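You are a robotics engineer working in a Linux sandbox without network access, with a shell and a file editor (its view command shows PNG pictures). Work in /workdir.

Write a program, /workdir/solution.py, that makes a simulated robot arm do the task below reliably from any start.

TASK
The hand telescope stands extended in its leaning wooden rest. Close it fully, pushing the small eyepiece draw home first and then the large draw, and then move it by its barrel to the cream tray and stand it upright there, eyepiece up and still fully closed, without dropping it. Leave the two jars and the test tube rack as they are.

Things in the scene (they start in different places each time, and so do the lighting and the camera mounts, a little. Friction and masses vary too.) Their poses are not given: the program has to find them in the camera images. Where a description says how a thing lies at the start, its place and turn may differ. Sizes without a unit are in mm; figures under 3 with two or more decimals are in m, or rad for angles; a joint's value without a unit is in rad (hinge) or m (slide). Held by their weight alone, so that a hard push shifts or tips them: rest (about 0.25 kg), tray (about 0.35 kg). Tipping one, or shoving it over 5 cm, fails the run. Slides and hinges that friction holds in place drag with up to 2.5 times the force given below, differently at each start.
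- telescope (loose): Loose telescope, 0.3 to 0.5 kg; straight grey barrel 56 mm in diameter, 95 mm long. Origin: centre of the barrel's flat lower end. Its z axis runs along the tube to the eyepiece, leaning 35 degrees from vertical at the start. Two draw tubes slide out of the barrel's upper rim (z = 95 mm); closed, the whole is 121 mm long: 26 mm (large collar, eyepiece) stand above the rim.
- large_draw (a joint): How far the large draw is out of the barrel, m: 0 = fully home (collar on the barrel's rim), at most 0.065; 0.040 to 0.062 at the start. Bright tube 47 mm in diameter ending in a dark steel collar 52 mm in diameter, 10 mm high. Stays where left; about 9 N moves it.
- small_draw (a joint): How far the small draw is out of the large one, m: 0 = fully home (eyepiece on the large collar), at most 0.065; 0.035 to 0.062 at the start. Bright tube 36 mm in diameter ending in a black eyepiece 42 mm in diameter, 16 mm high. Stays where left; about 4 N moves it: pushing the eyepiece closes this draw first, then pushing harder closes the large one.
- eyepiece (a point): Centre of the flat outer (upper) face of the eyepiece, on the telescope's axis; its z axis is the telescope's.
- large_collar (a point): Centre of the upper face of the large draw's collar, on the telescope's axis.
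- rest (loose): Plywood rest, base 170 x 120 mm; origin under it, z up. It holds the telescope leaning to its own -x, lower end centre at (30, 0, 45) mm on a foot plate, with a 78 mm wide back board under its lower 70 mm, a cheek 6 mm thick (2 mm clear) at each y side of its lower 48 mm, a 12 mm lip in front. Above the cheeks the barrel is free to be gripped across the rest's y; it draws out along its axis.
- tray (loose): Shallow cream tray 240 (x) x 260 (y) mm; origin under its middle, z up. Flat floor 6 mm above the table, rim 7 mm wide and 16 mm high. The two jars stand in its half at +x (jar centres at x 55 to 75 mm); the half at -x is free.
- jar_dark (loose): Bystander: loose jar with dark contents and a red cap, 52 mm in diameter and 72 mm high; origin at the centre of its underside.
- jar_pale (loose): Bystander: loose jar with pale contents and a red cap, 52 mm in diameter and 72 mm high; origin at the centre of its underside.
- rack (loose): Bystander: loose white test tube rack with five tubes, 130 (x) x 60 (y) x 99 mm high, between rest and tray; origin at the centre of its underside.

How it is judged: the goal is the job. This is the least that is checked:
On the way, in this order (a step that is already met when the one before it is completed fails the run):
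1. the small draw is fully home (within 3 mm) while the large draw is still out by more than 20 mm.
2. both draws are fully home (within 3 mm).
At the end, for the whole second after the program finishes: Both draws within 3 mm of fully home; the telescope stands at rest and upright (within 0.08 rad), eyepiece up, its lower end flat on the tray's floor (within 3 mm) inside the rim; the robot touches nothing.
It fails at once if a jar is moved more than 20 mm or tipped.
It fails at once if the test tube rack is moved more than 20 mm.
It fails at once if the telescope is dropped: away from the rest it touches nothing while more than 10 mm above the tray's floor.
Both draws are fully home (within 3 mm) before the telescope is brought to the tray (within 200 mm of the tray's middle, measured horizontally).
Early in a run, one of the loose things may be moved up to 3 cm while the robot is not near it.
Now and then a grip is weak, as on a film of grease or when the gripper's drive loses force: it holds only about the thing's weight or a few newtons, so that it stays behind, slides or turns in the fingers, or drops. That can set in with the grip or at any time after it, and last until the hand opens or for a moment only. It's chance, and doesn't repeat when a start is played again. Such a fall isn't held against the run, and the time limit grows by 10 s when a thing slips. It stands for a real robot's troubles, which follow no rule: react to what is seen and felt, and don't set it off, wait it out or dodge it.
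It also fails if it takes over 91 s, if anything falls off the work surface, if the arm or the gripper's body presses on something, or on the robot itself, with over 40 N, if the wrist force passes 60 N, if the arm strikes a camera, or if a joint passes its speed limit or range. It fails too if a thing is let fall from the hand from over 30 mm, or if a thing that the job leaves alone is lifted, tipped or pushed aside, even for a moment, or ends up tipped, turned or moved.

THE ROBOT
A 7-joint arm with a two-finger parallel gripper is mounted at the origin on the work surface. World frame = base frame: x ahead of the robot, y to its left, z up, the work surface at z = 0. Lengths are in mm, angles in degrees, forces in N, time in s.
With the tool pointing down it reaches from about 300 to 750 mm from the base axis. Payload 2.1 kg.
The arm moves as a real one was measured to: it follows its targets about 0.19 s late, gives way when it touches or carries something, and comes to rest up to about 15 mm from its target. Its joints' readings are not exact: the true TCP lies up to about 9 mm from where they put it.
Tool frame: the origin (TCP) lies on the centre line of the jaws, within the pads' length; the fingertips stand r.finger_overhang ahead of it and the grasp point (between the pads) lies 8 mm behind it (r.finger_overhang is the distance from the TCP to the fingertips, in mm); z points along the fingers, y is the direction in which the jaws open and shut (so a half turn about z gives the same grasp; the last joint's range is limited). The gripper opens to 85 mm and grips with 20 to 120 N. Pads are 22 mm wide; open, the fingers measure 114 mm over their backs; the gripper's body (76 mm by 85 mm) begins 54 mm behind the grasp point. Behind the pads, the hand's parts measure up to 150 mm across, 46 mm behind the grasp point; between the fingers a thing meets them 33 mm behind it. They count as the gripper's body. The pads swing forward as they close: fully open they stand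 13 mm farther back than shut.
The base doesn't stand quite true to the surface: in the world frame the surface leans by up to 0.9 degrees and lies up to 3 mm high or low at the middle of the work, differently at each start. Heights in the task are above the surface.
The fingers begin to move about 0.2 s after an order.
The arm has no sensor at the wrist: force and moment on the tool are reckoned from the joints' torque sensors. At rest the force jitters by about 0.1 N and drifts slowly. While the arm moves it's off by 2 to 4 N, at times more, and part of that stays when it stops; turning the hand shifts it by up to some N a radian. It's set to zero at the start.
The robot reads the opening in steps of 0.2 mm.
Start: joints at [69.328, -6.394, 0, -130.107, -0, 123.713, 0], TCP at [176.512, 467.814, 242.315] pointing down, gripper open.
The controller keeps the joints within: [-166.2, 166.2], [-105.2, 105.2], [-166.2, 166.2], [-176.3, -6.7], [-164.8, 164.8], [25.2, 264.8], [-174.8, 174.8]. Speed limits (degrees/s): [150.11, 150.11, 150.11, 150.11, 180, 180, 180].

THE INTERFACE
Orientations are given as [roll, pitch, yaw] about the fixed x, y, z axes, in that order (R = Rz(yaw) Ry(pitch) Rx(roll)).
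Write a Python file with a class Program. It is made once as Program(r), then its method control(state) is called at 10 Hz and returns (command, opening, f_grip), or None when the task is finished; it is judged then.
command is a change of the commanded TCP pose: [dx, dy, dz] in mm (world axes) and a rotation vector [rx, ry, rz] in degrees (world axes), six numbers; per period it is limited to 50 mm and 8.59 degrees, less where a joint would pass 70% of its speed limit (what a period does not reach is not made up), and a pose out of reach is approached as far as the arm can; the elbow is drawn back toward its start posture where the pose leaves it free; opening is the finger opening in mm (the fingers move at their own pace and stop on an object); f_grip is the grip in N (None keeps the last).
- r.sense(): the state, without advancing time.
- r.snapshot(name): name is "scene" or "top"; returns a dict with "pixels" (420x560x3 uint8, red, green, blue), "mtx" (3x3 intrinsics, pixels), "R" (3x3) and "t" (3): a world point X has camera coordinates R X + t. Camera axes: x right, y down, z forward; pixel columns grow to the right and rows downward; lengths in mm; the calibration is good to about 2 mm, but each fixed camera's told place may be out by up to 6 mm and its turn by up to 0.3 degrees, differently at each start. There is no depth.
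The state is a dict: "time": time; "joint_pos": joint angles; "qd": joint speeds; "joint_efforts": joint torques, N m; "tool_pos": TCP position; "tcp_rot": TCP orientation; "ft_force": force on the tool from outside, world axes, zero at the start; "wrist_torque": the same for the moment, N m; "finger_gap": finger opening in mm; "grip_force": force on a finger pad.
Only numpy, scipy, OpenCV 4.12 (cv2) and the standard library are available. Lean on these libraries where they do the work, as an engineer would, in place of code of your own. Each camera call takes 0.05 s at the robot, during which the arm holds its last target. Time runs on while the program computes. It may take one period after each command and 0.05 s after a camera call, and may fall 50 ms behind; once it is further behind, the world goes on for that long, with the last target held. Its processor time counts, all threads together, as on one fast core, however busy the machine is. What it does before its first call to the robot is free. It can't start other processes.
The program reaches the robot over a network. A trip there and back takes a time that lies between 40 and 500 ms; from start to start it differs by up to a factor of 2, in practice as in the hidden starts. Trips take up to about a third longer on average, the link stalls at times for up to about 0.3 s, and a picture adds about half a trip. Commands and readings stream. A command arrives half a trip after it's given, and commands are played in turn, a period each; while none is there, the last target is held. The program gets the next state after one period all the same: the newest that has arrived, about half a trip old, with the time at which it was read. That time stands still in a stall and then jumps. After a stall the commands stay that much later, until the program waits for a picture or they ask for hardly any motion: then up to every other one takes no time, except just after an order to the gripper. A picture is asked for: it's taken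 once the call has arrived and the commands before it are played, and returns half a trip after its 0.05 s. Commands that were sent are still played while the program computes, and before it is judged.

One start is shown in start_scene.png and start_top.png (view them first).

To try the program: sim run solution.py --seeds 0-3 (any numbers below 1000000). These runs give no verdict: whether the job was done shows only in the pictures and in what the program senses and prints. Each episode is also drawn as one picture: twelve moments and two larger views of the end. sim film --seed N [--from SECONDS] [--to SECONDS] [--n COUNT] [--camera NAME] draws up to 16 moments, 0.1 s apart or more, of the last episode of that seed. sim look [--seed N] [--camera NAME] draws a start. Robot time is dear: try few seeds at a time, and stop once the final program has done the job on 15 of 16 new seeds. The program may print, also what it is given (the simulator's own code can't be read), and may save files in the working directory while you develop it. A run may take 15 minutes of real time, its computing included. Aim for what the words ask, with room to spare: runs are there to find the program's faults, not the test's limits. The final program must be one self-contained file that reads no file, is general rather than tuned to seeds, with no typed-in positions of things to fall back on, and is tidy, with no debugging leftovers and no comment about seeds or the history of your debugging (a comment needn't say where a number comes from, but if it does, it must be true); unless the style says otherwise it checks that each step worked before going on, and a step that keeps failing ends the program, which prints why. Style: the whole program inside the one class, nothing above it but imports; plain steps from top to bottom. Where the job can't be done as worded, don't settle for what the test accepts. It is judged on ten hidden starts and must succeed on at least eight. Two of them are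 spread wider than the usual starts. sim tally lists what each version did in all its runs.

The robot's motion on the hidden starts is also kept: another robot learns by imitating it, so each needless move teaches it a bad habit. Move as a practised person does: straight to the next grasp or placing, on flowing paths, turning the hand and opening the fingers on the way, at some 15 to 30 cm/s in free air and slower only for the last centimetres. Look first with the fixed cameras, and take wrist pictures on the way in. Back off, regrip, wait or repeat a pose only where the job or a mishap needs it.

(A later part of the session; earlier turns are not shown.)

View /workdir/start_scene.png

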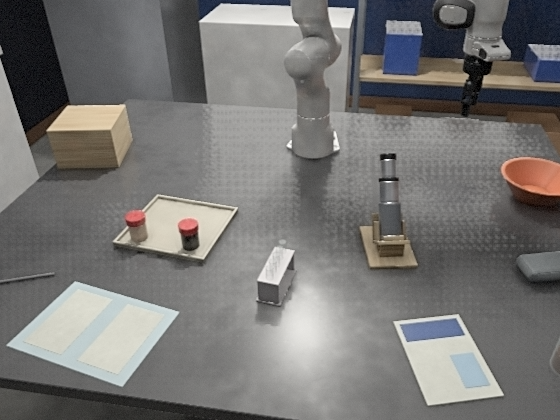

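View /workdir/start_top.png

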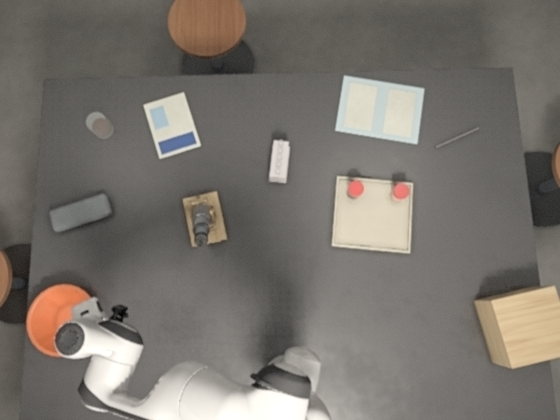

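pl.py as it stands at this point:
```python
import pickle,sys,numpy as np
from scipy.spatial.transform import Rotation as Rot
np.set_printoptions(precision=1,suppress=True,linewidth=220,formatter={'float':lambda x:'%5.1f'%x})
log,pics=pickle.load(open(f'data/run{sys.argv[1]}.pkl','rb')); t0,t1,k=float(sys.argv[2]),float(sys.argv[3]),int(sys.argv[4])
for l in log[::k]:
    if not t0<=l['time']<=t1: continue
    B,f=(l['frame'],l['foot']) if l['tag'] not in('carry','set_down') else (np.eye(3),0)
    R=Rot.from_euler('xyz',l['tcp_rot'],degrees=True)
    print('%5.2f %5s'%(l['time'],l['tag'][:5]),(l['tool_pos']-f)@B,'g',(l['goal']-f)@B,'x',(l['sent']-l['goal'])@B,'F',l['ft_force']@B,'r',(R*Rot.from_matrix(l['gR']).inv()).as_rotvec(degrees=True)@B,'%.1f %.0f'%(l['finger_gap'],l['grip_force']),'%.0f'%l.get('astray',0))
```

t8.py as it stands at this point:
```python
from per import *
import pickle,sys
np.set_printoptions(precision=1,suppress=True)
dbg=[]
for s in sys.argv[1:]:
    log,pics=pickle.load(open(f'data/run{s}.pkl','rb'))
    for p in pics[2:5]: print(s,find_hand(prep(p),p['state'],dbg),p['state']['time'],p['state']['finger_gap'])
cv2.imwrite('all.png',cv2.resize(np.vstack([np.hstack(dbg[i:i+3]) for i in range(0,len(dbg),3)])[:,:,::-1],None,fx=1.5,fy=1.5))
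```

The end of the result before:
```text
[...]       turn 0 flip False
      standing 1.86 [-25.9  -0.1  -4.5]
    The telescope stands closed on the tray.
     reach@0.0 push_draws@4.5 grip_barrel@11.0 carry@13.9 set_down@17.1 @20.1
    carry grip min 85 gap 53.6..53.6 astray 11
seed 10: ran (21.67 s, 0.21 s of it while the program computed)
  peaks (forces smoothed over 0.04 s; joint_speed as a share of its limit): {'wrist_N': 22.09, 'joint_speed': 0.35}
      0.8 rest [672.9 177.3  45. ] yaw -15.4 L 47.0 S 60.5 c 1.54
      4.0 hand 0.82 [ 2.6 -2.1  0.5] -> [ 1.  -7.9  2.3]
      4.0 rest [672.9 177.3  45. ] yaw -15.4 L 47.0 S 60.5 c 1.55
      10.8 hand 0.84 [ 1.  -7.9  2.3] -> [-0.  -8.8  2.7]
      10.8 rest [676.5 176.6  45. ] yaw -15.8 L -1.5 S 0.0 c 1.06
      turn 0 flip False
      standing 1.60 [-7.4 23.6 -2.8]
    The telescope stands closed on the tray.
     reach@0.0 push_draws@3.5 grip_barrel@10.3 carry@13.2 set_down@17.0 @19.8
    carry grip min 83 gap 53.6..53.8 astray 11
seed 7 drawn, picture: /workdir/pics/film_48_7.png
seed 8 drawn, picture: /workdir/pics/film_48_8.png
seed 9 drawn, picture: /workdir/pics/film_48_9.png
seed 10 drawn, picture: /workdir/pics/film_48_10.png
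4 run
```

```bash
cd /workdir; python3 pl.py 8 4 19 2; python3 pl.py 10 16.5 20 2; python3 t8.py 7 9 >/dev/null
```

View /workdir/pics/film_48_7.png

View /workdir/all.png

```text
 4.15 push_ [  2.5  -0.1 254.7] g [  2.4   0.0 224.1] x [  1.4   0.2   0.1] F [ -0.9   3.6  -0.1] r [ -0.0  -0.3  -0.1] 0.0 0 1
 4.38 push_ [ -0.8  -1.8 237.7] g [  2.4   0.0 224.1] x [ -4.8  -0.6  -4.8] F [ -1.2   3.8   0.4] r [ -0.4  -0.3  -0.2] 0.0 0 1
 4.58 push_ [ -4.0  -2.4 226.8] g [  2.4   0.0 217.1] x [ -4.8  -0.6  -4.7] F [ -1.0   4.3   0.5] r [ -0.6  -0.1  -0.1] 0.0 0 1
 4.77 push_ [ -6.1  -2.9 223.3] g [  2.4  -0.0 210.1] x [ -4.7  -0.6  -4.7] F [ -0.8   4.4   0.0] r [ -0.8   0.2  -0.0] 0.0 0 1
 4.97 push_ [ -6.3  -2.8 222.0] g [  2.4   0.0 201.1] x [ -4.7  -0.5  -4.7] F [ -0.2   3.8   5.0] r [ -0.9   0.3  -0.1] -0.0 3 1
 5.17 push_ [ -4.1  -2.2 220.1] g [  1.5  -0.2 190.1] x [ -5.0  -0.6  -4.9] F [  1.2   3.3   7.2] r [ -0.8  -0.1  -0.3] -0.0 4 1
 5.37 push_ [ -0.1  -1.6 216.5] g [ -0.8  -0.6 179.9] x [ -7.4  -0.8  -6.6] F [  0.6   3.1   8.6] r [ -0.7  -0.6  -0.4] -0.0 5 1
 5.57 push_ [  1.4  -1.5 208.4] g [ -2.8  -0.9 179.9] x [-18.0  -2.1 -14.4] F [  1.7   4.6   8.4] r [ -0.7  -0.8  -0.4] -0.0 5 1
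 5.78 push_ [ -0.4  -1.8 196.2] g [ -2.8  -0.9 176.4] x [-23.3  -2.7 -18.1] F [  2.8   3.3   9.6] r [ -0.7  -0.8  -0.4] -0.0 5 1
 5.97 push_ [ -5.5  -2.6 185.5] g [ -0.4  -0.4 169.4] x [-23.2  -2.7 -17.8] F [  6.2   3.0   9.8] r [ -0.9  -0.3  -0.4] -0.0 5 1
 6.18 push_ [ -5.5  -2.8 178.2] g [  0.9  -0.1 162.4] x [-23.2  -2.6 -17.7] F [  6.5   3.2   8.9] r [ -0.9  -0.5  -0.4] -0.0 5 1
 6.38 push_ [ -5.1  -2.7 172.8] g [  1.2  -0.0 151.4] x [-23.2  -2.6 -17.7] F [  6.0   4.3  10.9] r [ -0.9  -0.4  -0.4] -0.0 6 1
 6.58 push_ [ -4.7  -2.7 168.0] g [  1.1  -0.0 140.4] x [-23.1  -2.5 -17.7] F [  5.2   3.1  11.5] r [ -1.0  -0.2  -0.3] -0.0 6 1
 6.75 push_ [ -4.4  -2.7 161.5] g [  0.9  -0.0 133.9] x [-20.6  -2.2 -15.9] F [  5.9   3.3  11.5] r [ -1.0  -0.2  -0.3] -0.0 6 1
 6.96 push_ [ -3.9  -2.7 150.6] g [  0.6  -0.0 131.5] x [-26.7  -2.9 -20.2] F [  6.1   3.8  11.5] r [ -1.0  -0.2  -0.3] -0.0 6 1
 7.17 push_ [ -3.3  -2.6 139.6] g [  0.2  -0.1 129.1] x [-30.8  -3.3 -23.0] F [  5.3   3.2  12.2] r [ -1.0  -0.3  -0.3] -0.0 6 1
 7.35 push_ [ -3.3  -2.6 134.5] g [ -0.0  -0.1 129.1] x [-30.8  -3.2 -23.0] F [  6.6   3.0  12.0] r [ -1.0  -0.2  -0.3] -0.0 6 1
 7.57 push_ [ -3.3  -2.6 128.9] g [ -0.1  -0.1 129.1] x [-30.8  -3.2 -23.0] F [  9.2   4.3  12.4] r [ -1.0  -0.3  -0.3] -0.0 6 1
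 7.77 push_ [ -3.0  -2.6 125.7] g [ -0.2  -0.1 126.7] x [-30.8  -3.2 -23.0] F [  8.1   4.1  15.8] r [ -1.0  -0.4  -0.4] -0.0 8 1
 7.96 push_ [ -3.0  -2.6 125.7] g [ -0.3  -0.1 124.3] x [-30.8  -3.2 -23.0] F [  8.1   3.7  15.9] r [ -1.0  -0.4  -0.4] -0.0 8 1
 8.17 push_ [ -3.0  -2.6 125.7] g [ -0.3  -0.1 129.0] x [-12.6  -1.2 -10.2] F [  8.2   3.6  16.2] r [ -1.0  -0.4  -0.4] -0.0 8 1
 8.36 push_ [ -3.0  -2.6 125.7] g [ -0.3  -0.1 133.7] x [  2.0   0.6   2.3] F [  8.2   3.7  16.2] r [ -1.0  -0.4  -0.4] -0.0 8 1
 8.57 push_ [ -2.2  -2.4 126.0] g [ -0.3  -0.1 133.7] x [  2.0   0.6   2.3] F [  3.3   3.3   9.1] r [ -0.9  -0.4  -0.4] -0.0 4 1
 8.77 push_ [ -1.7  -1.8 126.5] g [ -0.3  -0.1 133.7] x [  2.0   0.6   2.3] F [ -0.7   4.0   0.1] r [ -0.9  -0.5  -0.4] 9.5 0 1
 8.97 push_ [  0.0   0.0 128.2] g [ -0.3  -0.1 133.7] x [  2.0   0.6   2.3] F [ -0.1   4.1  -0.8] r [ -0.7  -0.7  -0.3] 39.5 0 1
 9.17 push_ [  0.9   0.1 128.9] g [ -0.3  -0.1 133.7] x [  2.0   0.6   2.3] F [ -0.4   3.0  -1.6] r [ -0.7  -0.8  -0.3] 68.9 0 1
 9.74 grip_ [ -7.4  -1.6 132.0] g [ -8.1  -1.6 134.7] x [  2.0   0.6   2.3] F [ -0.9   3.7  -1.5] r [ -0.6  -0.8  -0.3] 85.1 0 1
 9.93 grip_ [ -7.4  -1.6 132.0] g [ -5.6  -0.6 123.3] x [  2.0   0.6   2.3] F [ -0.8   3.6  -1.4] r [ -0.5  -0.8  -0.0] 85.1 0 1
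10.13 grip_ [ -7.4  -1.7 132.0] g [ -4.1  -0.0 107.6] x [  2.0   0.6   2.3] F [ -1.1   3.7  -1.2] r [ -0.4  -0.8   0.1] 85.1 0 1
10.33 grip_ [ -7.9  -2.3 131.3] g [ -4.0   0.0  91.6] x [  2.2   0.9   2.3] F [ -1.1   3.1  -0.9] r [ -0.4  -0.7   0.0] 85.1 0 1
10.52 grip_ [ -8.8  -2.9 124.2] g [ -4.0  -0.0  77.8] x [  3.4   1.7   2.5] F [ -0.8   3.1   0.7] r [ -0.6  -0.4   0.0] 85.1 0 3
10.73 grip_ [ -9.3  -2.8 107.3] g [ -4.0  -0.0  73.1] x [  5.1   2.5   2.6] F [ -0.6   3.1  -0.5] r [ -0.7  -0.1  -0.1] 85.1 0 3
10.93 grip_ [ -9.1  -2.2  90.9] g [ -4.0  -0.0  73.0] x [  6.2   2.8   2.8] F [ -1.4   3.1   0.2] r [ -0.6   0.1  -0.1] 85.1 0 2
11.02 grip_ [ -8.5  -1.9  85.5] g [ -4.0  -0.0  73.0] x [  6.7   3.0   2.9] F [  0.0   4.9  -0.1] r [ -0.6   0.2  -0.2] 85.1 0 1
11.33 grip_ [ -5.0  -0.5  78.1] g [ -4.0  -0.0  73.0] x [  5.7   2.7   2.8] F [ -1.2   4.1  -0.6] r [ -0.4   0.1  -0.2] 85.1 0 2
11.53 grip_ [ -3.9  -0.1  78.3] g [ -4.0  -0.0  73.0] x [  4.5   2.3   2.7] F [ -2.1   3.6  -1.3] r [ -0.4  -0.0  -0.1] 85.1 0 2
11.73 grip_ [ -3.4   0.0  78.4] g [ -4.0  -0.0  73.0] x [  3.9   2.1   1.3] F [ -1.6   3.3  -1.3] r [ -0.3  -0.1  -0.1] 85.1 0 4
11.93 grip_ [ -3.4  -0.0  78.4] g [ -4.0  -0.0  73.0] x [  3.9   2.1   1.3] F [ -1.8   3.2  -1.0] r [ -0.2  -0.0  -0.0] 59.8 0 4
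12.13 carry [543.5 282.1 111.5] g [543.9 281.9 108.3] x [  6.4   5.1  10.3] F [ -3.9   2.2   1.6] r [ -0.0  -0.2  -0.1] 53.6 86 3
12.34 carry [543.5 282.1 111.5] g [536.7 279.7 119.1] x [  6.9   5.3   9.6] F [ -4.0   2.1   1.9] r [ -0.0  -0.2  -0.1] 53.6 86 1
12.54 carry [543.7 282.2 111.7] g [531.1 278.1 137.8] x [  6.9   5.3   9.0] F [ -3.4   2.1  -2.1] r [  0.2  -0.8  -0.1] 53.6 86 1
12.73 carry [543.7 282.2 111.7] g [535.4 279.3 166.2] x [  6.5   5.0   8.4] F [ -2.4   2.1  -3.1] r [  2.2  -7.2  -0.1] 53.6 86 1
12.93 carry [544.3 283.0 114.3] g [537.5 271.3 190.9] x [  5.7   4.4   7.7] F [ -2.2   3.6  -6.2] r [  4.2 -13.8  -0.1] 53.6 85 3
13.12 carry [540.4 282.5 126.3] g [526.6 235.3 198.0] x [  3.7   3.2   6.5] F [ -1.8   3.7  -6.5] r [  4.7 -15.3  -0.1] 53.6 85 4
13.34 carry [538.7 278.9 160.6] g [514.0 189.4 199.3] x [  2.2   3.2   6.3] F [ -1.1   3.6  -4.3] r [  3.4 -11.8  -0.2] 53.6 85 2
13.53 carry [541.3 269.9 187.9] g [504.7 142.7 200.3] x [  1.6   4.6   6.5] F [ -0.6   4.2  -2.1] r [  2.8 -10.0  -0.1] 53.6 85 4
13.72 carry [537.6 238.9 193.0] g [499.1  95.4 200.4] x [ -0.3   5.2   7.4] F [ -2.2   4.8  -3.7] r [  2.7  -9.9   0.1] 53.6 85 8
13.90 carry [529.3 197.4 191.3] g [497.2  48.1 196.4] x [ -2.0   5.6   8.2] F [ -0.5   4.9  -4.1] r [  2.7 -10.3   0.1] 53.6 85 11
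14.14 carry [514.3 139.4 193.8] g [499.1   1.0 189.0] x [ -2.9   5.5   8.3] F [ -0.9   3.1  -3.6] r [  2.5  -9.0  -0.0] 53.6 85 7
14.33 carry [505.9  97.0 195.8] g [504.2 -45.7 181.1] x [ -3.5   5.4   8.4] F [ -0.9   4.3  -2.7] r [  3.1  -8.7  -0.3] 53.6 85 5
14.53 carry [499.9  51.6 194.4] g [511.3 -92.3 173.2] x [ -3.8   5.4   8.5] F [ -0.5   4.4  -3.0] r [  3.2  -7.3  -0.5] 53.6 85 2
14.73 carry [494.5   4.6 189.4] g [520.5 -138.4 165.4] x [ -3.6   5.2   8.4] F [ -0.7   3.3  -3.0] r [  2.6  -5.0  -0.5] 53.6 85 5
14.93 carry [496.2 -39.1 181.8] g [532.4 -183.9 157.6] x [ -3.1   5.0   8.3] F [ -1.0   3.8  -2.0] r [  1.9  -2.9  -0.5] 53.6 85 7
15.13 carry [504.6 -86.5 172.3] g [547.4 -228.6 150.0] x [ -2.7   5.0   8.6] F [ -1.1   4.4  -1.5] r [  1.3  -1.7  -0.4] 53.6 85 5
15.32 carry [512.9 -130.3 164.8] g [564.8 -271.9 142.4] x [ -2.4   4.9   8.9] F [ -1.2   3.9  -2.8] r [  1.2  -1.3  -0.3] 53.6 85 5
15.54 carry [526.0 -179.1 157.6] g [577.7 -300.9 130.9] x [ -2.0   4.9   9.1] F [ -1.2   3.6  -2.8] r [  1.0  -1.4  -0.3] 53.6 85 4
15.74 carry [540.9 -223.0 150.7] g [579.8 -305.7 112.7] x [ -1.8   4.8   9.3] F [ -0.5   4.3  -2.6] r [  0.8  -1.4  -0.2] 53.6 85 3
15.94 set_d [557.1 -265.8 143.6] g [579.8 -305.7 101.0] x [ -1.6   4.9   9.5] F [ -0.4   3.7  -1.9] r [  0.3  -1.1  -0.0] 53.6 85 4
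16.12 set_d [567.9 -293.1 132.7] g [579.8 -305.7  93.0] x [ -0.7   4.9  10.2] F [ -0.9   2.3  -1.9] r [ -0.1  -0.8   0.0] 53.6 85 6
16.34 set_d [572.4 -298.9 110.9] g [579.8 -305.7  85.0] x [  1.6   2.6  10.9] F [ -0.8   4.3  -2.9] r [  0.0   0.1   0.2] 53.6 85 8
16.52 set_d [573.2 -294.9  99.7] g [579.8 -305.7  77.0] x [  1.6   2.6  10.8] F [ -0.5   3.7  -2.5] r [  0.5   0.7   0.5] 53.6 85 8
16.73 set_d [574.6 -294.0  94.8] g [579.8 -305.7  69.0] x [  1.6   2.6  10.8] F [ -0.2   4.2  -2.0] r [  0.7   0.9   0.6] 53.6 85 8
16.93 set_d [576.0 -296.2  91.4] g [579.8 -305.7  66.6] x [  1.6   2.6  10.9] F [ -0.5   3.3  -1.1] r [  0.8   0.9   0.6] 53.6 85 8
17.14 set_d [576.8 -297.0  91.1] g [579.8 -305.7  87.1] x [  0.8   3.6   3.1] F [ -1.6   5.2   5.9] r [  0.8   0.8   0.8] 53.6 86 8
17.32 set_d [577.0 -296.9  91.0] g [579.8 -305.7  87.1] x [  0.8   3.6   3.1] F [ -2.1   5.4   8.0] r [  0.7   0.9   0.9] 53.6 86 8
17.54 set_d [577.3 -297.1  91.0] g [579.8 -305.7  87.1] x [  0.8   3.6   3.1] F [ -2.2   5.3   7.0] r [  0.6   0.8   0.9] 53.6 86 8
17.60 set_d [577.5 -297.2  91.1] g [580.8 -305.4  92.8] x [  0.8   3.6   3.1] F [ -2.2   4.7   3.1] r [  0.6   0.8   0.9] 53.6 86 8
17.93 set_d [577.0 -297.6  89.5] g [585.7 -303.9 121.6] x [  0.8   3.6   3.1] F [ -0.8   3.4   0.7] r [  0.9   0.8   0.8] 85.1 0 8
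18.12 set_d [577.4 -297.7  89.7] g [592.3 -301.9 160.7] x [  0.8   3.6   3.1] F [ -0.8   3.6   0.4] r [  0.9   0.8   0.9] 85.1 0 8
18.33 set_d [581.7 -298.7  94.1] g [597.2 -300.4 189.7] x [  0.6   1.6   3.4] F [ -0.5   3.5  -1.2] r [  0.7   0.3   1.1] 85.1 0 7
18.54 set_d [589.6 -298.7 117.9] g [598.1 -300.2 195.4] x [ -0.8  -0.1   3.9] F [ -0.6   3.0  -0.0] r [  0.5   0.3   1.0] 85.1 0 4
16.55 carry [404.0 -171.0 165.2] g [442.8 -308.9 134.7] x [ -0.6   8.1   9.6] F [ -0.3   1.7  -3.4] r [  1.0  -1.2  -0.5] 53.6 88 5
16.75 carry [409.6 -215.4 158.4] g [445.5 -315.3 116.7] x [ -0.3   8.1   9.6] F [  0.1   1.6  -3.4] r [  1.0  -1.3  -0.5] 53.6 88 4
16.96 set_d [424.0 -262.2 149.3] g [445.5 -315.3 104.4] x [ -0.3   8.0   9.7] F [  1.0   0.6  -3.9] r [  0.3  -1.6  -0.3] 53.6 88 1
17.16 set_d [436.1 -297.5 135.9] g [445.5 -315.3  96.4] x [ -0.2   7.7  10.5] F [  0.2  -0.4  -3.2] r [ -0.4  -1.3  -0.1] 53.6 88 5
17.36 set_d [438.7 -305.3 117.4] g [445.5 -315.3  88.4] x [  1.6   5.2  12.1] F [ -0.1   0.5  -3.7] r [ -0.1  -0.0   0.0] 53.6 88 11
17.57 set_d [438.9 -301.2 104.4] g [445.5 -315.3  80.4] x [  1.5   5.3  12.1] F [  0.4   1.4  -4.0] r [  0.6   0.8   0.4] 53.6 88 11
17.77 set_d [439.8 -300.5  99.5] g [445.5 -315.3  72.4] x [  1.5   5.3  12.1] F [  0.5   1.0  -4.4] r [  0.9   0.9   0.5] 53.6 88 11
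17.95 set_d [441.2 -302.3  95.0] g [445.5 -315.3  70.0] x [  1.5   5.3  12.1] F [ -0.1  -0.4  -2.9] r [  1.0   0.7   0.3] 53.6 88 11
18.17 set_d [442.2 -303.5  90.1] g [445.5 -315.3  67.6] x [  1.5   5.3  12.1] F [ -0.5   0.8   0.8] r [  1.2   0.6   0.3] 53.6 88 11
18.37 set_d [442.5 -303.8  89.9] g [445.5 -315.3  86.0] x [  0.6   5.9   5.1] F [ -1.0   1.9   5.3] r [  1.2   0.5   0.5] 53.6 88 11
18.56 set_d [442.7 -304.1  89.9] g [445.5 -315.3  86.0] x [  0.6   5.9   5.1] F [ -1.6   1.9   6.5] r [  1.3   0.5   0.7] 53.6 88 11
18.75 set_d [443.2 -304.6  90.0] g [445.7 -315.4  86.8] x [  0.6   5.9   5.1] F [ -1.0   1.1   0.7] r [  1.3   0.4   0.8] 53.6 88 11
18.95 set_d [443.5 -304.4  89.7] g [448.5 -316.1 103.2] x [  0.6   5.9   5.1] F [ -0.8   0.6  -0.0] r [  1.4   0.4   0.9] 78.0 0 11
19.17 set_d [443.9 -304.6  89.8] g [454.7 -317.9 140.1] x [  0.6   5.9   5.1] F [ -0.7   0.6   0.2] r [  1.3   0.4   0.9] 85.1 0 11
19.36 set_d [445.0 -305.3  90.5] g [461.0 -319.7 176.9] x [  0.6   5.9   5.1] F [ -0.9   1.1  -0.1] r [  1.3   0.3   0.9] 85.1 0 11
19.56 set_d [451.6 -308.8 100.1] g [463.8 -320.5 193.5] x [ -0.9   2.0   4.9] F [ -0.3   0.5  -1.9] r [  0.9  -0.2   1.1] 85.1 0 6
19.77       [  6.2  10.1 129.7] g [ 14.4   4.6 188.5] x [ -2.2   0.2   5.1] F [ -1.0   1.4   0.1] r [  0.9   0.3   1.1] 85.1 0 5
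```

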